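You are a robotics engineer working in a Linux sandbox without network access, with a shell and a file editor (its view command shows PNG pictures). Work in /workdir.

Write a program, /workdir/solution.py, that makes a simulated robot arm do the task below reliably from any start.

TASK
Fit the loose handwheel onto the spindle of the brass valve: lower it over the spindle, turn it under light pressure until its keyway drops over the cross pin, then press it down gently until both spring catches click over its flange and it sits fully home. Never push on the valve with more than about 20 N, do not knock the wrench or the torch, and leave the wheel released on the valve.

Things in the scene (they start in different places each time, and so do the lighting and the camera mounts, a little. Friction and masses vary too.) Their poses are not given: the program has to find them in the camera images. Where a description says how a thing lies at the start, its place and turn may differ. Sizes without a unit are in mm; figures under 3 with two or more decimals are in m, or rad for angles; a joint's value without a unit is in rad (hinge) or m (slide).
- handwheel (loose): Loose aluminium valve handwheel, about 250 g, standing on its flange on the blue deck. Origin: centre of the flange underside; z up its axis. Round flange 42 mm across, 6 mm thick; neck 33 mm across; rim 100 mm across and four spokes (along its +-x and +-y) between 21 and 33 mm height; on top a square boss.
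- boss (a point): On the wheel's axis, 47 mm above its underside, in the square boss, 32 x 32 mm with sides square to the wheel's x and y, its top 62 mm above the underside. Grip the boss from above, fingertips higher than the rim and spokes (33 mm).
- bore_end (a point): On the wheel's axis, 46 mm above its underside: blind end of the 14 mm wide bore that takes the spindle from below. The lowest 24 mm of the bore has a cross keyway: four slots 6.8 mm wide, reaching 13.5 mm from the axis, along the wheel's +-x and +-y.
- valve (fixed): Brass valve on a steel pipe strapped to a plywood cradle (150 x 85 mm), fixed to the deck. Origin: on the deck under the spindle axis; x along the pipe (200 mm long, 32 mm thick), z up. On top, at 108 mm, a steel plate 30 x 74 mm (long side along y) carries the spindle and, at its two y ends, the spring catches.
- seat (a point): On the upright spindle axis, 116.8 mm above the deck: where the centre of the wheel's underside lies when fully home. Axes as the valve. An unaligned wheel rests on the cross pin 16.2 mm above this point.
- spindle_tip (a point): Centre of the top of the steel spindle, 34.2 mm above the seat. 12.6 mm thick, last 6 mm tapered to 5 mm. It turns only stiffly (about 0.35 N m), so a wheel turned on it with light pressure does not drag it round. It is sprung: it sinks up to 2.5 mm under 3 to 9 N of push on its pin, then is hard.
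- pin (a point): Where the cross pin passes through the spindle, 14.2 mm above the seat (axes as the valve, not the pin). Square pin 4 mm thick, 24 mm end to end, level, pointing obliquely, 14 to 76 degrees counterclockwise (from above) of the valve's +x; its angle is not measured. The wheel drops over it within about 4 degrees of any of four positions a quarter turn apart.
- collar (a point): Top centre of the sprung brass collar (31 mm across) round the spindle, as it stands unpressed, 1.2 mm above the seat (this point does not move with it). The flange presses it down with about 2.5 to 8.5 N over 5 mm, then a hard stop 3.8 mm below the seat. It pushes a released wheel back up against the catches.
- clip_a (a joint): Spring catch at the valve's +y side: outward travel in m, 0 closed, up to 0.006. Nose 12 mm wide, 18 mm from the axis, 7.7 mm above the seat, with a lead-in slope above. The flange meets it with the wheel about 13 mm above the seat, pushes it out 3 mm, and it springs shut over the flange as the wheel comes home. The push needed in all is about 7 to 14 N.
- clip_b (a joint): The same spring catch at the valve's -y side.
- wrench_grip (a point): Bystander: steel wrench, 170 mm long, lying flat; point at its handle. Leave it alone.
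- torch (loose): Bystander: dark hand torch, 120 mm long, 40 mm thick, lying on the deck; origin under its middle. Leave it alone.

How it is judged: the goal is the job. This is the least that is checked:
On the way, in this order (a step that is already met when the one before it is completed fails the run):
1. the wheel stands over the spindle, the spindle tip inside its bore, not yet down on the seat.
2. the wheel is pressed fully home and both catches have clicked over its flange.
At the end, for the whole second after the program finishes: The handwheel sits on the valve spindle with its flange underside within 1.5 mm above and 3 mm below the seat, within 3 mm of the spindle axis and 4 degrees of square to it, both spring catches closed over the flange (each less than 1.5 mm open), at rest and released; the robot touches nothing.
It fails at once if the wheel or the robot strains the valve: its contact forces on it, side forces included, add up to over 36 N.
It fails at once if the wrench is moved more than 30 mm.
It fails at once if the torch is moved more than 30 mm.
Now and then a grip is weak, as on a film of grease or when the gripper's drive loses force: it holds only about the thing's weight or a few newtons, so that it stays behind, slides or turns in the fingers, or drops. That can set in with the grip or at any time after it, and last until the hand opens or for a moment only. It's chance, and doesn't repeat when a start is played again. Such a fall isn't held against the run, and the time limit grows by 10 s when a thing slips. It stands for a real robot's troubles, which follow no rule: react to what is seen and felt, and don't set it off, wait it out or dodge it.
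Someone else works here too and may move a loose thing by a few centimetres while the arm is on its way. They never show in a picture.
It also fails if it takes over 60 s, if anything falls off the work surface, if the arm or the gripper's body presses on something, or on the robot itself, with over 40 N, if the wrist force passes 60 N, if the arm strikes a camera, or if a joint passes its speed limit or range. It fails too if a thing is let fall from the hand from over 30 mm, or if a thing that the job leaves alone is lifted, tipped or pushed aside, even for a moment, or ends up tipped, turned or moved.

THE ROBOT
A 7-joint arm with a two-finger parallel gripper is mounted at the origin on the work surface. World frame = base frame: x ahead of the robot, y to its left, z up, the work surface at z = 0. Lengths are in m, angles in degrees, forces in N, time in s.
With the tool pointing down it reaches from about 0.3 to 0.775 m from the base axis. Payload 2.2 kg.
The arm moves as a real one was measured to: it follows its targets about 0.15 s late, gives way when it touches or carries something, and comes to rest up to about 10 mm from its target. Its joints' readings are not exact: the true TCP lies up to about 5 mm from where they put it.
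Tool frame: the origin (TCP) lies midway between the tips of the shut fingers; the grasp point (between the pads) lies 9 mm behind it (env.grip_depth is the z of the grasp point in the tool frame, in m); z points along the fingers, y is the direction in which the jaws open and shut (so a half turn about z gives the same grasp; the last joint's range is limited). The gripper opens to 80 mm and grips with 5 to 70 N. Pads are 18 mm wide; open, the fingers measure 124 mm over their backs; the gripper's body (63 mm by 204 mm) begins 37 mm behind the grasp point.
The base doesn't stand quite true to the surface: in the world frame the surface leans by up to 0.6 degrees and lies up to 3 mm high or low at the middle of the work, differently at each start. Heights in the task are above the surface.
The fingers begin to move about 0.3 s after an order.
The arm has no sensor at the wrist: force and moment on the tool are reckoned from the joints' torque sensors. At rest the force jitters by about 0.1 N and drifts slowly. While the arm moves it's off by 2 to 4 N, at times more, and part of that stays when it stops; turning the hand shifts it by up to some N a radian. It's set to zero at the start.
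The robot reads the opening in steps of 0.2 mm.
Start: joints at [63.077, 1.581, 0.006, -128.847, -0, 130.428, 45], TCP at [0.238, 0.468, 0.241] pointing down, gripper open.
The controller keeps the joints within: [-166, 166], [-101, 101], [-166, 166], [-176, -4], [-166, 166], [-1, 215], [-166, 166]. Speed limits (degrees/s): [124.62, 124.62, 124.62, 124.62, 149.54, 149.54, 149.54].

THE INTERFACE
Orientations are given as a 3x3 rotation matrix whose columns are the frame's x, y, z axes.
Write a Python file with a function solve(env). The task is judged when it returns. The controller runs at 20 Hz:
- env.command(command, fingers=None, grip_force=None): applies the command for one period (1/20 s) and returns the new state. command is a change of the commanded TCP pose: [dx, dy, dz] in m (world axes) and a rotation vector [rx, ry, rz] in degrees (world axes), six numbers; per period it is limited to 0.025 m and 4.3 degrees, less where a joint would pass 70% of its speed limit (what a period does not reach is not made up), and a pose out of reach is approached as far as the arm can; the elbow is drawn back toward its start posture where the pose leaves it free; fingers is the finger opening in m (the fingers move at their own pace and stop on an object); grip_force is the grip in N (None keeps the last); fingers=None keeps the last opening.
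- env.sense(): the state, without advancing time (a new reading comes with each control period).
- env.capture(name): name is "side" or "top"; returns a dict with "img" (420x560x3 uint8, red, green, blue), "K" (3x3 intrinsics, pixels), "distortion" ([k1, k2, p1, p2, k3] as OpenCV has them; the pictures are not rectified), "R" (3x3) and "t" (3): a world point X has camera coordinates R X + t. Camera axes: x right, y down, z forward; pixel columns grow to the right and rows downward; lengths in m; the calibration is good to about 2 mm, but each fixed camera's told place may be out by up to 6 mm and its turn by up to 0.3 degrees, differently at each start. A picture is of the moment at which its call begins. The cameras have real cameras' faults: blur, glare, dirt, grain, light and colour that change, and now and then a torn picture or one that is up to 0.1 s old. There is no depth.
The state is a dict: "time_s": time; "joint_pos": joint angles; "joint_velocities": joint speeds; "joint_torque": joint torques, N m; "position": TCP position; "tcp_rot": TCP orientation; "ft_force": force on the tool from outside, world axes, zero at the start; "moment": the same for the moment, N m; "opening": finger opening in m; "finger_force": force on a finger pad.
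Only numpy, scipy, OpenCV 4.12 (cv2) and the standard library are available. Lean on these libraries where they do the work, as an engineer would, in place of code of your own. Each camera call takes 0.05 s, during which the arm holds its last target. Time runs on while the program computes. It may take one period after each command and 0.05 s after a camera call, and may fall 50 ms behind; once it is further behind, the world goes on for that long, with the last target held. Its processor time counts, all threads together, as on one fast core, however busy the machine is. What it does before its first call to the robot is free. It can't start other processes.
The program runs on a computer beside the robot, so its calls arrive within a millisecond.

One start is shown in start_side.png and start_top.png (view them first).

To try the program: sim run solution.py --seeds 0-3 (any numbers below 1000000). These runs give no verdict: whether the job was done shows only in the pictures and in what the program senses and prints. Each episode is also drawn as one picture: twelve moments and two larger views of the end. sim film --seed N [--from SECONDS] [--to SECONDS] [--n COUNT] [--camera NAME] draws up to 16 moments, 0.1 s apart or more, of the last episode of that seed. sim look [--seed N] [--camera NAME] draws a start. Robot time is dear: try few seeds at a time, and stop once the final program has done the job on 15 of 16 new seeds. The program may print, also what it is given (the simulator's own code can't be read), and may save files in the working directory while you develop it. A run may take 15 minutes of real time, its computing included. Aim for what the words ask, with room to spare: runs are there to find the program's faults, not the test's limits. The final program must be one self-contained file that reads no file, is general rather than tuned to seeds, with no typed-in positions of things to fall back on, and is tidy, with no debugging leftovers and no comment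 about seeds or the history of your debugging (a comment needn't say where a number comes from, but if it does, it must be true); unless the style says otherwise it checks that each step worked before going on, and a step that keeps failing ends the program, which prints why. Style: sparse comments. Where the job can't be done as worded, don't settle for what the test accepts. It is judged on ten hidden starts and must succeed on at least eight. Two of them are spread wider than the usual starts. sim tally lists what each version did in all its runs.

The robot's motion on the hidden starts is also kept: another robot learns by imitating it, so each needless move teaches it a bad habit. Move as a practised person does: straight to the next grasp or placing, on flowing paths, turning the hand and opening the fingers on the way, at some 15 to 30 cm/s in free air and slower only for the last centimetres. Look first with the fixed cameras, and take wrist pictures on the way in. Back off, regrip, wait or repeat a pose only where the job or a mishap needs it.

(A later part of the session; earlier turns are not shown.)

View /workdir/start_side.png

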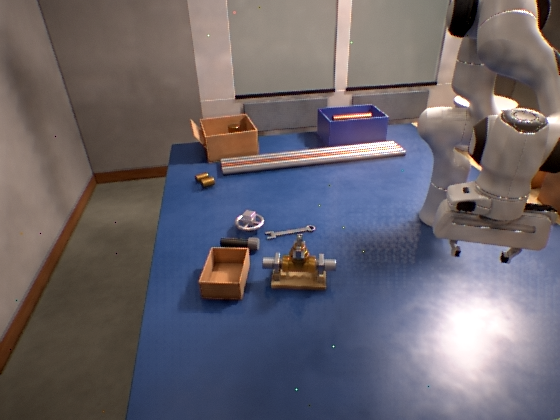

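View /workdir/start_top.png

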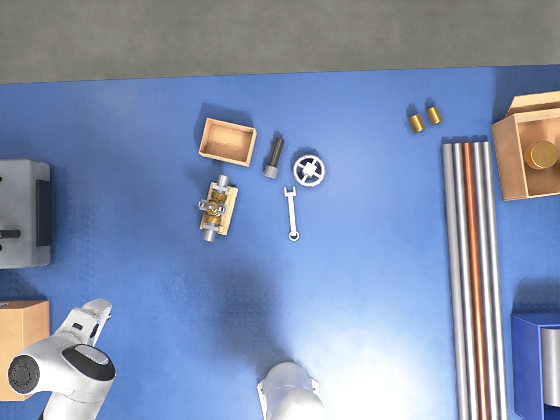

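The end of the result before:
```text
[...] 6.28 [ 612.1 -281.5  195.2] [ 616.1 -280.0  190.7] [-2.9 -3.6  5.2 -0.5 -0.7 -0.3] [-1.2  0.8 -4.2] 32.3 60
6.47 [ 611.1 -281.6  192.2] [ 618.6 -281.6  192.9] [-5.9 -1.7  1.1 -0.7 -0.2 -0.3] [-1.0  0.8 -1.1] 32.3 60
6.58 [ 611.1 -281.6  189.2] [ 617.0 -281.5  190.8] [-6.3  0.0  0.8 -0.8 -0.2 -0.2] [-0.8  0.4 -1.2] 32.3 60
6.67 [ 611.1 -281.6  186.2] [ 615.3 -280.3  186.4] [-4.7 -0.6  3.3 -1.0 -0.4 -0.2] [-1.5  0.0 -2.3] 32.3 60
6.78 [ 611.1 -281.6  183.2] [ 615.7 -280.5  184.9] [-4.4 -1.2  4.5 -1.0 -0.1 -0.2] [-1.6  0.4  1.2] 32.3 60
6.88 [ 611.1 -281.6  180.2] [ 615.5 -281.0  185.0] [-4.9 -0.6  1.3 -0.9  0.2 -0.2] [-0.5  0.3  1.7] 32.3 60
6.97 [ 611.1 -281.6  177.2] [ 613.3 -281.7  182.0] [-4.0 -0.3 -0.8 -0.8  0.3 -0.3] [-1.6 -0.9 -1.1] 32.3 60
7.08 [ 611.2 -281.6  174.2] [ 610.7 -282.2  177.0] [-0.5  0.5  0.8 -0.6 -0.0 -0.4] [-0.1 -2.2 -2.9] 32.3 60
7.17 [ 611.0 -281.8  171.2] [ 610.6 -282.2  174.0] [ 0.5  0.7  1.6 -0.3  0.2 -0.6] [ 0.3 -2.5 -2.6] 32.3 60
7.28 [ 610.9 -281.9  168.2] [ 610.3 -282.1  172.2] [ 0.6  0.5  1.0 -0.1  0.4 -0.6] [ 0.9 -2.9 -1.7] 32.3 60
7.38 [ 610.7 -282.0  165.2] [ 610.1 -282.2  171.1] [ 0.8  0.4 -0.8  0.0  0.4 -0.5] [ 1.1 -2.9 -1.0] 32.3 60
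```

```bash
cd /workdir; cat > tr2.py <<'E'
import pickle,sys,numpy as np
np.set_printoptions(precision=1,suppress=True,linewidth=200,floatmode='fixed',sign=' ')
log=pickle.load(open(sys.argv[1],'rb'));p=log[0][1]['position'].copy()
for l in log:
    if l[0]=='cmd':
        p=p+l[2][:3]
        if float(sys.argv[2])<l[1]['time_s']<float(sys.argv[3]): print('%.3f'%l[1]['time_s'],'d',np.array(l[2][:3])*1e3,'x',(p-l[4])*1e3,l[1]['position']*1e3,'e',l[5][:3]*1e3,l[1]['joint_velocities'])
E
python3 tr2.py data/r_10.pkl 2 3.1; python3 tr2.py data/r_10.pkl 3.6 4.4;echo;python3 tr2.py data/r_10.pkl 5.7 7.1; echo; python3 tr2.py data/cal/r_10.pkl 2 3.1; echo; python3 tr2.py data/r_15.pkl 2 3.5;  python3 tr2.py data/r_15.pkl 5.5 7.5
```

```text
2.025 d [ 5.7 -5.3 -9.9] x [ 2.6  5.5 -2.8] [ 423.3  206.8  187.4] e [ 4.1  3.6  0.5] [-19.7  24.4  -9.7   0.5  14.5  22.1 -40.7]
2.075 d [  5.5  -5.3 -11.1] x [ 3.5  6.3 -2.8] [ 429.4  197.7  179.5] e [ 3.8  5.4  0.7] [-17.6  27.2  -5.0   1.5  16.0  24.6 -37.0]
2.125 d [  5.0  -5.6 -12.2] x [ 4.6  5.9 -3.1] [ 434.7  190.9  170.9] e [ 4.1  5.8  0.4] [-15.5  30.0  -0.7   2.8  16.5  26.8 -32.4]
2.175 d [  4.3  -5.5 -12.8] x [ 5.8  4.7 -3.7] [ 439.3  185.9  161.6] e [ 4.8  4.6 -0.3] [-12.1  33.6   0.1   4.0  17.5  28.2 -29.4]
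2.275 d [  4.1  -6.2 -18.5] x [ 6.6  3.0 -4.3] [ 447.6  177.2  140.0] e [ 6.0  0.4 -1.8] [ -9.9  38.8   0.8   6.4  18.8  27.1 -25.9]
2.325 d [ 0.5  1.2 -8.9] x [ 5.7  6.1 -2.4] [ 451.0  173.4  129.3] e [ 5.6 -0.2 -0.5] [ -9.1  35.9   2.7   7.4  17.5  24.1 -21.5]
2.425 d [  3.5  -0.4 -15.9] x [ 7.8  7.6 -3.3] [ 456.2  168.5  108.3] e [ 4.5 -0.6 -0.6] [-11.4  34.0  10.1   6.7  18.6  24.0 -19.2]
2.475 d [ 2.9 -0.2 -6.5] x [10.1  8.2 -1.2] [ 457.8  167.6   98.9] e [ 4.0 -0.8  0.5] [ -9.7  29.5  11.0   7.5  15.3  20.8 -13.8]
2.525 d [  2.2  -2.0 -16.9] x [ 11.9   6.7 -10.5] [ 459.4  167.9   90.5] e [ 4.4 -2.6 -8.6] [-10.7  29.1  13.7   8.4  17.2  21.2 -13.6]
2.575 d [ 0.9 -0.8 -8.2] x [ 12.5   6.2 -11.9] [ 461.2  168.6   82.3] e [ 4.4 -2.6 -8.6] [-12.5  29.5  14.9   9.5  17.0  21.3 -13.3]
2.625 d [-1.6 -1.9 -2.7] x [10.8  4.5 -8.8] [ 463.1  168.9   73.3] e [ 2.0 -4.9 -8.2] [-16.0  32.6  17.2   9.5  19.0  23.8 -15.9]
2.675 d [ 0.3 -0.9 -6.1] x [ 11.0   3.7 -10.2] [ 464.5  168.3   63.3] e [ 2.0 -4.9 -8.2] [-16.7  33.1  16.4   8.8  14.8  22.4 -13.8]
2.725 d [-2.9  0.2 11.1] x [ 8.1  3.9  4.7] [ 465.3  166.7   53.5] e [-1.2 -4.8  3.9] [-15.7  29.4  13.9   7.4   9.5  19.3  -9.6]
2.775 d [  1.9   0.4 -15.8] x [10.1  4.3 -8.6] [ 466.0  164.9   45.1] e [-1.8 -3.4  0.6] [-12.9  22.6  10.6   6.2   3.3  14.1  -4.5]
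2.825 d [-0.4 -0.6 -0.5] x [ 9.7  3.7 -8.6] [ 466.6  163.5   39.9] e [-1.8 -3.4  0.6] [-8.8 11.6  7.2  4.4  0.3  8.4 -0.5]
2.875 d [-1.2  1.8  5.6] x [ 8.5  5.5 -3.0] [ 467.4  163.4   36.9] e [-3.2 -0.2  5.1] [-9.6  7.1 10.0  2.8  3.8  8.3 -3.2]
2.925 d [-0.5 -0.0  0.8] x [ 7.9  5.5 -2.2] [ 468.7  164.2   37.1] e [-3.2 -0.2  5.1] [-8.3  0.3  8.0  2.5  1.9  1.9 -1.9]
2.975 d [-2.7 -2.4 -1.4] x [ 5.2  3.1 -3.6] [ 469.4  165.1   37.4] e [-5.3 -0.8  4.9] [-6.5  0.2  7.5  1.0  0.0  1.6 -0.0]
3.025 d [ 0.3 -0.3 -1.8] x [ 5.5  2.7 -5.3] [ 469.3  166.1   37.4] e [-6.0 -1.7  1.9] [-4.4  0.2  5.5  0.2 -0.1 -0.2  0.0]
3.075 d [-1.0 -0.3  0.3] x [ 4.6  2.5 -5.0] [ 469.0  166.5   37.2] e [-6.0 -1.7  1.9] [-2.6  0.2  2.7 -0.1 -0.0  0.1 -0.1]
3.675 d [-3.6 -0.9 16.0] x [-2.7 -0.8 13.9] [ 465.8  163.9   36.2] e [-2.8 -0.1  5.3] [-2.9 -0.1  2.4  0.1 -0.9  0.3  0.0]
3.725 d [-3.4 -2.7  4.6] x [-6.2 -3.4 15.0] [ 466.0  163.9   36.4] e [-2.5 -0.4  5.3] [-1.4 -1.4  0.7 -0.6 -3.6  0.3  0.7]
3.775 d [-1.1 -0.4  6.8] x [-7.4 -3.4 16.6] [ 466.4  164.0   38.0] e [-2.6 -0.4  6.1] [  0.0  -8.0  -0.3  -2.6 -11.2   0.2   9.7]
3.825 d [-0.1 -1.1  7.9] x [-7.8 -3.5 17.6] [ 466.8  164.4   41.6] e [-2.6 -0.4  6.1] [  0.1 -15.0  -1.0  -5.5 -18.4  -5.1  17.5]
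3.875 d [-0.4 -2.8  7.9] x [-8.9 -4.3 17.0] [ 466.6  164.6   47.0] e [-3.3 -1.2  4.8] [ -0.1 -21.1  -1.9  -7.1 -18.7 -11.0  16.5]
3.925 d [ 0.6 -3.6 10.7] x [-9.4 -4.6 17.8] [ 466.4  164.4   54.1] e [-3.3 -1.2  4.8] [  0.1 -25.8  -3.6  -7.0 -16.8 -17.4  12.8]
3.975 d [ 2.5 -6.5  0.1] x [-8.6 -6.0  6.8] [ 466.3  163.4   62.6] e [-2.8 -1.5 -4.2] [ -0.0 -29.5  -6.1  -6.1 -14.6 -23.8   7.6]
4.025 d [ 2.6 -9.3 23.0] x [-8.4 -8.4 18.4] [ 466.5  161.3   72.2] e [-1.7 -3.8  1.4] [ -0.8 -31.2  -8.3  -5.6 -12.8 -25.6   0.1]
4.075 d [ 2.6 -8.4  7.6] x [-8.4 -8.9 15.4] [ 467.3  157.7   81.8] e [-1.1 -4.1  0.1] [ -4.9 -30.0  -8.9  -4.4 -14.0 -26.8  -0.0]
4.125 d [ 2.5 -8.7  9.9] x [-8.8 -8.8 15.4] [ 469.2  151.8   92.4] e [-0.8 -3.7 -0.7] [ -8.3 -33.4 -11.9  -1.3 -19.2 -31.4  -1.4]
4.175 d [ 2.1 -8.3  8.1] x [-9.8 -7.7 14.4] [ 472.2  143.7  104.2] e [-1.2 -2.2 -1.9] [-12.7 -34.2 -11.9   0.0 -17.5 -32.9  -8.1]
4.225 d [ 1.9 -8.5  6.4] x [-11.3  -6.2  12.4] [ 475.3  134.0  116.2] e [-2.3  0.2 -3.9] [-16.2 -34.0 -11.2  -0.1 -14.6 -33.1 -14.9]
4.275 d [ 5.0 -8.2  6.6] x [-9.8 -4.0 11.1] [ 477.9  123.4  127.7] e [-3.1  2.9 -6.1] [-18.5 -31.4  -9.3   0.1 -10.5 -31.7 -20.5]
4.325 d [ 6.4 -9.0  6.7] x [-7.0 -2.2 10.5] [ 479.8  112.8  137.8] e [-2.9  5.2 -7.7] [-19.0 -27.3  -7.3  -0.1  -8.0 -28.1 -23.6]
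4.375 d [  4.7 -11.3   7.1] x [-6.0 -2.5 10.8] [ 481.4  102.7  146.4] e [-1.6  6.1 -7.8] [-18.6 -22.2  -6.0   0.7  -6.8 -23.0 -24.3]

5.725 d [ 3.5 -9.1 -2.3] x [ 7.7  2.5 -0.4] [ 588.8 -221.6  228.8] e [ 3.3  0.2 -0.5] [-22.6  29.1   1.8  38.7   8.5 -11.6 -22.3]
5.775 d [ 3.1 -8.2 -2.7] x [ 8.0  2.6 -0.2] [ 592.8 -232.8  227.1] e [ 3.2  0.4 -0.4] [-22.4  29.3   4.0  37.5   7.8 -10.6 -19.9]
5.825 d [ 2.6 -7.3 -3.0] x [ 8.2  2.3  0.1] [ 596.7 -242.8  224.7] e [ 2.9  0.2 -0.0] [-21.8  28.9   5.7  35.6   6.8  -9.0 -17.1]
5.875 d [ 3.8 -7.0 -3.9] x [ 10.1   1.1   0.0] [ 600.5 -251.6  221.7] e [ 2.5 -0.3  0.5] [-20.5  27.6   7.1  32.8   5.8  -7.4 -14.4]
5.925 d [ 4.6 -6.0 -4.7] x [13.2 -0.6 -0.4] [ 604.1 -259.4  218.2] e [ 1.9 -1.0  1.2] [-19.2  25.8   7.8  29.2   4.6  -2.6 -11.9]
5.975 d [ 0.9 -2.7 -4.0] x [13.2 -0.5 -0.0] [ 607.7 -266.3  214.3] e [ 1.2 -1.6  1.8] [-17.6  23.9   8.1  25.3   4.0   0.3 -10.2]
6.025 d [-0.1 -0.9 -3.6] x [ 12.6   0.1   0.3] [ 610.7 -272.0  210.0] e [-0.1 -1.9  2.3] [-15.7  21.7   8.5  21.3   3.4   0.0  -8.0]
6.075 d [-0.7 -0.0 -2.9] x [ 11.8   0.6   0.5] [ 613.0 -276.3  205.3] e [-1.1 -2.0  2.8] [-13.6  18.7   8.7  16.7   2.5  -0.1  -5.9]
6.125 d [-1.0  0.1 -1.4] x [ 10.7   0.8   0.9] [ 614.6 -279.1  200.6] e [-2.0 -2.1  3.4] [-11.2  15.0   8.9  11.3   1.2  -0.1  -3.3]
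6.175 d [-0.4 -0.6  0.9] x [ 10.4   0.2   1.8] [ 615.4 -280.3  196.1] e [-2.5 -2.4  4.1] [-8.9 10.5  8.6  6.4 -0.1 -0.1 -1.1]
6.225 d [-0.2 -0.9  0.9] x [10.1 -0.7  2.7] [ 615.8 -280.4  192.6] e [-2.8 -2.9  4.7] [-6.5  5.6  7.7  2.0  0.0  1.5 -0.0]
6.275 d [-0.4 -0.9  0.8] x [ 9.8 -1.6  3.5] [ 616.1 -280.0  190.7] e [-2.9 -3.6  5.2] [-4.9  1.1  6.1 -0.1 -0.0  2.5 -0.0]
6.425 d [-6.2  2.3 -3.3] x [ 4.5  0.7  1.7] [ 618.4 -281.0  192.4] e [-5.0 -3.0  2.3] [-2.8  0.1  2.0  2.7 -0.0  0.1  0.0]
6.475 d [-0.5  0.4 -2.9] x [ 4.1  1.1  0.3] [ 618.6 -281.6  192.9] e [-5.9 -1.7  1.1] [-2.3 -0.3  1.4  0.0 -0.1  0.1  0.1]
6.525 d [-0.8  0.3 -1.2] x [ 3.2  1.4  0.7] [ 618.1 -281.8  192.4] e [-6.5 -0.6  0.5] [-2.2 -0.1  2.2 -2.7 -0.3  0.1  0.0]
6.575 d [-0.3 -0.3 -0.5] x [ 3.0  1.0  1.7] [ 617.0 -281.5  190.8] e [-6.3  0.0  0.8] [-2.6  0.2  3.2 -5.4 -0.1  2.0 -0.3]
6.625 d [-0.1 -0.7 -0.1] x [ 2.9  0.4  3.1] [ 615.9 -280.8  188.6] e [-5.5 -0.1  1.9] [-2.5  0.2  3.9 -6.5  0.1  5.6  0.0]
6.675 d [-0.5 -0.6 -0.3] x [ 2.4 -0.2  4.3] [ 615.3 -280.3  186.4] e [-4.7 -0.6  3.3] [-2.6  0.0  3.9 -6.0  0.0  8.2  0.1]
6.725 d [-0.9 -0.3 -0.8] x [ 1.5 -0.5  5.0] [ 615.4 -280.2  185.0] e [-4.2 -1.1  4.4] [-2.4 -0.2  3.0 -3.1  0.2  7.3 -0.0]
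6.775 d [-1.3  0.1 -3.8] x [ 0.2 -0.3  2.7] [ 615.7 -280.5  184.9] e [-4.4 -1.2  4.5] [-2.4 -1.3  2.4 -1.5 -0.8  4.3 -0.2]
6.825 d [-1.1  0.2 -1.5] x [-0.9 -0.1  2.8] [ 615.8 -280.8  185.2] e [-4.8 -0.9  3.2] [-2.8 -2.0  3.0 -2.3 -1.8  3.6 -0.0]
6.875 d [-0.6  0.0 -1.5] x [-1.5 -0.1  2.8] [ 615.5 -281.0  185.0] e [-4.9 -0.6  1.3] [-3.1 -1.4  3.4 -4.3 -2.8  5.2 -0.2]
6.925 d [-0.3 -0.2 -1.5] x [-1.7 -0.2  2.8] [ 614.9 -281.2  184.0] e [-4.6 -0.4 -0.1] [-3.0 -0.9  3.1 -5.5 -5.8  4.5  0.1]
6.975 d [-0.2 -0.0 -1.5] x [-1.9 -0.2  2.8] [ 613.3 -281.7  182.0] e [-4.0 -0.3 -0.8] [-3.1  0.3  2.7 -7.1 -5.0  5.4  0.0]
7.025 d [ 1.1  0.5 -1.5] x [-0.8  0.3  2.8] [ 611.5 -282.1  179.3] e [-2.3  0.2 -0.4] [-3.2 -0.0  3.6 -7.8 -3.7  8.8  0.2]
7.075 d [-0.3 -0.4 -1.5] x [-1.3 -0.1  2.7] [ 610.7 -282.2  177.0] e [-0.5  0.5  0.8] [-3.3  0.1  4.2 -6.7 -3.4 10.8  0.1]

2.033 d [  5.4  -5.2 -10.2] x [ 2.4  4.3 -2.2] [ 422.7  206.4  192.0] e [ 5.0  4.1 -5.2] [-18.6  28.5  -9.3  -0.0   5.1  26.0 -34.3]
2.083 d [  5.6  -4.9 -10.9] x [ 3.4  5.6 -2.0] [ 428.7  197.3  182.5] e [ 4.4  5.8 -3.9] [-17.0  31.6  -5.0   0.8  12.8  27.6 -34.2]
2.133 d [  5.6  -5.3 -11.8] x [ 5.1  5.5 -2.0] [ 433.8  190.5  172.3] e [ 4.8  6.2 -2.6] [-15.5  34.1  -0.8   2.9  19.6  28.3 -33.9]
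2.183 d [  4.8  -5.2 -12.7] x [ 6.8  4.5 -2.4] [ 438.4  185.4  161.9] e [ 5.7  5.1 -1.7] [-12.9  36.7   0.1   5.3  23.3  28.5 -33.6]
2.283 d [  3.9  -6.3 -19.2] x [ 7.3  2.7 -3.7] [ 447.8  176.7  140.1] e [ 6.5  0.9 -1.7] [-10.8  39.8   0.6   9.0  21.5  25.9 -28.7]
2.333 d [ 1.0 -0.8 -9.3] x [ 6.8  3.9 -2.2] [ 451.8  172.9  129.7] e [ 5.4  0.3 -0.6] [ -9.6  36.1   2.5   9.3  18.7  22.5 -22.8]
2.433 d [  1.5  -1.7 -16.9] x [ 6.8  4.1 -4.2] [ 457.4  167.5  109.0] e [ 3.4 -0.0 -1.3] [-12.1  34.1   9.5   6.7  19.5  23.0 -20.0]
2.483 d [ 1.1 -0.4 -6.7] x [ 7.4  4.5 -2.3] [ 458.9  165.9   99.4] e [ 2.8  0.2 -0.2] [-10.9  29.6  10.7   6.4  16.8  20.9 -15.4]
2.533 d [ 1.0 -0.7 -8.5] x [ 8.1  4.3 -3.2] [ 460.0  165.4   90.4] e [ 2.5  0.1 -0.0] [-12.4  29.0  14.2   5.3  20.3  22.8 -16.6]
2.583 d [ 0.5 -1.2 -7.4] x [ 8.4  3.5 -3.8] [ 460.7  165.3   81.6] e [ 2.3 -0.6 -0.4] [-13.3  27.9  15.3   5.2  18.1  22.5 -14.4]
2.633 d [ 0.5 -0.6 -5.7] x [ 8.7  3.0 -3.7] [ 461.4  165.3   73.0] e [ 2.1 -1.2 -0.5] [-14.2  26.9  15.7   5.7  15.8  21.3 -12.7]
2.683 d [ 0.1 -0.3 -4.6] x [ 8.8  2.9 -3.6] [ 462.1  164.9   64.8] e [ 1.8 -1.7 -0.5] [-14.0  25.5  14.5   6.1  11.7  18.9 -10.0]
2.733 d [-0.0  0.2 -3.3] x [ 8.7  3.1 -3.2] [ 462.9  164.2   57.3] e [ 1.3 -1.6 -0.1] [-13.6  23.0  13.2   6.4   8.3  16.2  -7.4]
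2.783 d [-0.3  0.4 -2.2] x [ 8.4  3.5 -2.8] [ 463.7  163.5   50.7] e [ 0.7 -1.0  0.5] [-12.5  19.7  12.1   6.2   5.7  13.7  -5.0]
2.833 d [-0.4  0.2 -0.2] x [ 8.0  3.8 -2.5] [ 464.6  163.1   45.4] e [-0.1 -0.3  1.0] [-11.4  15.6  11.2   5.6   3.8  11.1  -3.2]
2.883 d [-0.5 -0.1  0.2] x [ 7.6  3.7 -2.3] [ 465.3  163.2   41.4] e [-1.0  0.1  1.4] [-9.7 11.2 10.0  4.6  2.0  8.2 -1.1]
2.933 d [-0.4 -0.4  0.3] x [ 7.1  3.3 -1.9] [ 465.9  163.6   38.8] e [-1.8  0.1  1.8] [-7.7  6.4  8.2  3.0  0.1  4.8 -0.0]
2.983 d [-0.4 -0.5  0.2] x [ 6.7  2.8 -1.8] [ 466.3  164.2   37.7] e [-2.4 -0.3  1.9] [-5.8  1.9  6.3  1.3  0.1  2.0 -0.0]
3.033 d [-0.4 -0.4 -0.1] x [ 6.3  2.4 -1.9] [ 466.5  164.7   37.7] e [-2.9 -0.9  1.7] [-4.5  0.2  4.3  1.2 -0.0  1.0  0.1]
3.083 d [-0.4 -0.3 -0.1] x [ 5.8  2.1 -2.0] [ 466.8  165.0   37.8] e [-3.1 -1.3  1.3] [-3.6  0.3  3.1  0.8  0.0  0.3 -0.1]

2.008 d [ 7.6 -5.7 -8.2] x [ 6.0  1.2 -3.5] [ 430.4  220.1  199.5] e [ 8.4 -2.2 -0.1] [-26.0  22.2 -17.4   5.6  11.6  15.1 -26.5]
2.058 d [ 3.4 -2.6 -9.1] x [ 3.2  6.2 -3.4] [ 440.5  205.8  193.2] e [ 5.1  3.4 -0.2] [-25.4  25.7 -12.3   7.1  13.9  16.5 -27.4]
2.108 d [  5.8  -4.2 -10.1] x [ 3.5  8.9 -3.3] [ 449.1  194.4  186.1] e [ 2.3  8.7 -0.2] [-21.5  28.7  -5.5   8.0  15.2  18.5 -22.6]
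2.158 d [  5.8  -7.6 -11.1] x [ 4.4  7.3 -3.3] [ 455.6  187.1  178.2] e [ 0.7 10.0 -0.4] [-15.5  30.8   0.3   7.5  15.1  20.9 -15.4]
2.208 d [  6.2  -4.8 -12.1] x [ 6.5  7.6 -3.6] [ 460.4  183.2  169.2] e [ 1.1  9.9 -0.8] [ -8.4  33.2   0.4   7.1  15.2  23.6 -11.2]
2.258 d [  5.1  -7.7 -12.4] x [ 8.2  4.0 -3.8] [ 464.5  180.5  159.1] e [ 2.6  6.2 -1.1] [ -7.2  36.0   0.4   7.2  16.7  25.8 -12.2]
2.358 d [  5.0  -3.6 -17.3] x [ 9.7  4.8 -3.5] [ 473.1  173.6  136.4] e [ 5.2 -1.5 -1.3] [-13.1  39.5   2.9   9.5  17.7  25.3 -18.6]
2.408 d [ 1.6  0.7 -8.2] x [ 9.8  7.4 -1.1] [ 477.1  169.1  125.5] e [ 4.7 -2.4  0.5] [-13.4  35.6   4.4  10.3  15.5  21.9 -17.9]
2.508 d [  1.5  -0.4 -16.5] x [ 9.8  8.9 -2.9] [ 484.3  163.2  105.4] e [ 2.5 -1.4  0.6] [-14.1  32.0  10.9  10.3  15.0  19.3 -15.8]
2.558 d [ 0.1 -1.3 -7.3] x [ 9.3  8.4 -1.7] [ 486.6  162.3   96.8] e [ 1.0 -1.2  1.1] [-11.0  26.9  11.2   9.4  12.2  16.9 -10.8]
2.608 d [ 0.4 -1.8 -8.9] x [ 9.3  7.1 -3.0] [ 488.2  162.7   88.7] e [-0.0 -1.9  0.4] [-10.9  26.0  13.5   7.0  13.9  19.4 -10.4]
2.658 d [ 0.2 -2.2 -7.5] x [ 9.3  5.2 -3.9] [ 488.8  163.4   80.3] e [-0.7 -3.5 -0.7] [-11.1  25.0  13.7   4.4  12.6  20.7  -9.0]
2.708 d [ 0.6 -1.4 -5.4] x [ 9.7  4.0 -3.7] [ 488.9  163.6   71.7] e [-0.7 -5.0 -1.2] [-12.0  24.5  13.6   2.9  11.4  21.4  -9.3]
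2.758 d [ 0.3 -0.5 -4.1] x [10.0  3.7 -3.2] [ 488.8  162.7   63.1] e [-0.4 -5.6 -1.0] [-12.8  23.5  12.0   2.7   8.6  20.5  -8.5]
2.808 d [ 0.0  0.4 -2.8] x [10.0  4.1 -2.4] [ 489.0  161.1   55.2] e [-0.1 -5.0 -0.0] [-13.1  21.2  10.8   3.4   5.9  18.2  -7.3]
2.858 d [-0.5  0.7 -1.8] x [ 9.5  4.8 -1.7] [ 489.7  159.3   48.5] e [-0.2 -3.5  1.1] [-12.6  17.8  10.1   4.1   3.7  14.9  -5.4]
2.908 d [-0.8  0.4 -0.0] x [ 8.6  5.2 -1.5] [ 490.6  158.1   43.4] e [-0.8 -1.8  1.9] [-11.3  13.6   9.6   4.5   2.1  10.9  -3.4]
2.958 d [-0.9 -0.2 -0.0] x [ 7.7  5.0 -1.5] [ 491.5  157.8   39.9] e [-1.8 -0.5  2.2] [-9.4  8.9  9.2  3.9  0.6  7.0 -1.0]
3.008 d [-0.7 -0.8 -0.0] x [ 7.0  4.2 -1.5] [ 492.1  158.4   38.0] e [-2.8 -0.2  2.1] [-6.9  4.0  7.9  2.3 -0.0  3.7  0.1]
3.058 d [-0.5 -1.0 -0.1] x [ 6.5  3.3 -1.6] [ 492.2  159.3   37.5] e [-3.4 -0.7  1.8] [-4.9 -0.2  6.0  0.2  0.1  1.2 -0.0]
3.108 d [-0.2 -0.9 -0.3] x [ 6.3  2.4 -1.9] [ 492.2  160.1   37.5] e [-3.6 -1.5  1.1] [-3.5 -0.1  4.1  0.1  0.1  0.9  0.0]
3.158 d [-0.5 -0.4  0.2] x [ 5.8  2.0 -1.6] [ 492.2  160.4   37.4] e [-3.7 -2.3  0.8] [-3.2  0.1  2.6 -0.0  0.1  0.3  0.0]
3.208 d [-0.6 -0.0  0.7] x [ 5.2  1.9 -0.9] [ 492.3  160.2   37.3] e [-3.7 -2.5  0.9] [-3.2  0.1  1.9 -0.1  0.0 -0.1  0.1]
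3.258 d [-0.6  0.1  0.7] x [ 4.5  2.1 -0.3] [ 492.4  159.7   37.3] e [-3.8 -2.3  1.4] [-3.2 -0.1  1.6  0.2  0.1  0.0 -0.0]
3.308 d [-0.7  0.1  0.6] x [ 3.8  2.2  0.3] [ 492.5  159.2   37.2] e [-3.9 -1.7  2.0] [-3.0 -0.0  1.8  0.1 -0.1  0.1 -0.0]
3.358 d [-0.7 -0.1  0.6] x [ 3.2  2.1  0.9] [ 492.5  159.0   37.1] e [-4.0 -1.3  2.6] [-2.3  0.1  1.9  0.0 -0.1  0.1  0.0]
3.408 d [-0.6 -0.4  0.6] x [ 2.6  1.7  1.5] [ 492.4  159.1   37.1] e [-4.0 -1.1  3.1] [-1.7  0.1  2.1 -0.1 -0.0 -0.0 -0.1]
3.458 d [-0.5 -0.6  0.6] x [ 2.1  1.2  2.0] [ 492.3  159.5   37.0] e [-3.9 -1.2  3.5] [-1.0 -0.2  1.8  0.1 -0.1  0.1 -0.1]
5.508 d [ 4.0 -9.4 -2.1] x [ 5.6  2.8 -0.1] [ 592.3 -139.7  230.8] e [ 3.3  0.6  0.2] [-22.0  23.3  -0.0  32.2   7.1  -9.9 -29.5]
5.558 d [ 3.5 -8.3 -2.6] x [ 6.1  3.0  0.1] [ 596.4 -151.2  230.0] e [ 3.3  0.6  0.1] [-20.4  24.5  -0.1  31.3   7.1  -8.7 -25.6]
5.608 d [ 4.8 -7.7 -3.6] x [ 8.2  2.6 -0.2] [ 600.4 -161.8  228.3] e [ 3.3  0.6  0.1] [-18.3  25.0  -0.0  30.0   7.2  -7.2 -22.1]
5.658 d [ 5.7 -7.0 -4.5] x [11.7  1.5 -0.7] [ 604.3 -171.4  225.8] e [ 3.1  0.5  0.4] [-15.9  25.0  -0.0  27.5   6.9  -2.9 -19.2]
5.708 d [ 1.7 -4.6 -4.1] x [11.8  1.3 -0.2] [ 608.3 -179.8  222.5] e [ 2.8  0.3  0.8] [-14.4  24.5   1.3  24.6   6.5   0.5 -16.3]
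5.758 d [ 0.5 -3.0 -4.1] x [ 11.3   1.3   0.2] [ 611.9 -186.6  218.5] e [ 1.8  0.1  1.4] [-13.5  23.4   3.2  22.0   5.8   0.1 -13.3]
5.808 d [ 0.4 -1.7 -3.7] x [ 11.2   1.1   0.8] [ 614.9 -192.0  213.8] e [ 0.9 -0.4  2.0] [-12.2  21.4   4.8  18.4   4.5  -0.2  -9.9]
5.858 d [-1.0 -0.4 -3.3] x [ 10.0   1.2   0.9] [ 617.2 -195.8  208.8] e [ 0.0 -1.1  2.7] [-10.8  18.7   5.7  14.2   2.7  -0.0  -6.7]
5.908 d [-1.4  0.0 -2.3] x [ 8.6  1.4  1.0] [ 618.6 -198.3  203.8] e [-0.6 -1.8  3.4] [-9.1 15.1  6.2  9.7  1.8  0.4 -3.9]
5.958 d [-0.1 -0.5  0.6] x [ 8.4  0.9  1.7] [ 619.5 -199.5  199.1] e [-0.9 -2.5  4.1] [-7.3 10.7  6.4  3.9  1.0  3.9 -1.9]
6.008 d [-0.1 -0.6  0.8] x [ 8.3  0.3  2.5] [ 619.9 -199.9  195.2] e [-1.1 -3.1  4.6] [-5.7  6.1  6.2 -0.1 -0.1  5.6 -0.2]
6.058 d [-0.2 -0.6  0.9] x [ 8.1 -0.3  3.4] [ 620.3 -199.9  192.9] e [-1.2 -3.5  5.1] [-4.6  2.4  5.4  0.0 -0.1  4.4  0.1]
6.108 d [-0.6 -0.4  0.1] x [ 7.6 -0.7  3.5] [ 620.8 -199.8  192.4] e [-1.6 -3.7  4.9] [-4.0 -0.6  4.4  0.3  0.2  2.6  0.0]
6.258 d [-3.6  1.8 -3.5] x [ 4.3  1.3  1.5] [ 622.6 -201.0  194.0] e [-4.1 -1.7  1.5] [-2.8  0.1  2.1  1.0  0.0 -0.0 -0.1]
6.308 d [-0.5  0.4 -0.9] x [ 3.8  1.7  2.1] [ 622.6 -201.4  194.1] e [-4.6 -0.7  1.1] [-2.0  0.1  1.5 -0.1  0.0 -0.4 -0.0]
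6.358 d [-0.5  0.2 -1.1] x [ 3.3  1.9  2.5] [ 622.3 -201.3  193.7] e [-4.8  0.1  1.1] [-2.2  0.1  2.5 -1.6 -0.2 -0.0 -0.0]
6.408 d [-0.3 -0.3 -0.9] x [ 3.0  1.7  3.1] [ 621.8 -200.7  192.6] e [-4.7  0.3  1.4] [-2.1  0.0  3.1 -3.1  0.1  2.0 -0.0]
6.458 d [-0.3 -0.5 -0.9] x [ 2.7  1.2  3.7] [ 621.3 -199.9  191.3] e [-4.3 -0.2  1.9] [-2.1 -0.0  3.5 -4.4 -0.1  4.8  0.0]
6.508 d [-0.5 -0.4 -1.0] x [ 2.2  0.8  4.3] [ 621.0 -199.3  189.8] e [-3.9 -0.9  2.5] [-2.2  0.0  3.4 -4.8 -0.0  6.4  0.0]
6.558 d [-0.5 -0.1 -1.1] x [ 1.7  0.6  4.6] [ 620.8 -199.0  188.4] e [-3.6 -1.5  2.8] [-2.7  0.2  3.1 -4.5 -0.1  6.6 -0.1]
6.608 d [-0.5  0.1 -2.7] x [ 1.2  0.7  3.4] [ 620.5 -199.0  187.2] e [-3.4 -1.9  2.8] [-3.0  0.0  2.9 -4.0  0.0  5.7  0.0]
6.658 d [-0.3  0.1 -1.5] x [ 0.9  0.9  3.4] [ 620.2 -199.3  186.1] e [-3.1 -1.9  2.6] [-3.1 -0.0  3.0 -2.6  0.1  5.0 -0.1]
6.708 d [-0.4 -0.0 -1.5] x [ 0.5  0.8  3.4] [ 620.2 -199.5  185.5] e [-2.9 -1.7  2.0] [-3.1  0.1  3.1 -2.0 -0.1  3.4  0.0]
6.758 d [-0.7 -0.3 -1.5] x [-0.2  0.6  3.4] [ 620.3 -199.4  185.0] e [-2.8 -1.5  1.0] [-2.5 -0.1  2.9 -1.4 -0.2  3.1  0.0]
6.808 d [-0.5 -0.5 -1.5] x [-0.7  0.1  3.4] [ 620.3 -199.3  184.5] e [-2.9 -1.6 -0.1] [-2.2 -0.0  2.5 -1.8  0.0  3.1  0.0]
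6.858 d [-0.4 -0.3 -1.5] x [-1.1 -0.2  3.4] [ 620.2 -199.4  184.0] e [-2.8 -1.7 -1.2] [-2.2 -0.3  2.1 -2.1 -0.5  3.5 -0.0]
6.908 d [-0.4 -0.2 -1.5] x [-1.4 -0.4  3.4] [ 620.1 -199.4  183.5] e [-2.8 -1.7 -2.3] [-2.0 -0.6  2.4 -2.4 -1.2  3.6 -0.1]
6.958 d [-0.4 -0.2 -1.5] x [-1.8 -0.6  3.5] [ 620.0 -199.4  183.2] e [-2.6 -1.6 -3.4] [-1.9 -0.9  2.7 -1.9 -1.9  3.3 -0.1]
```

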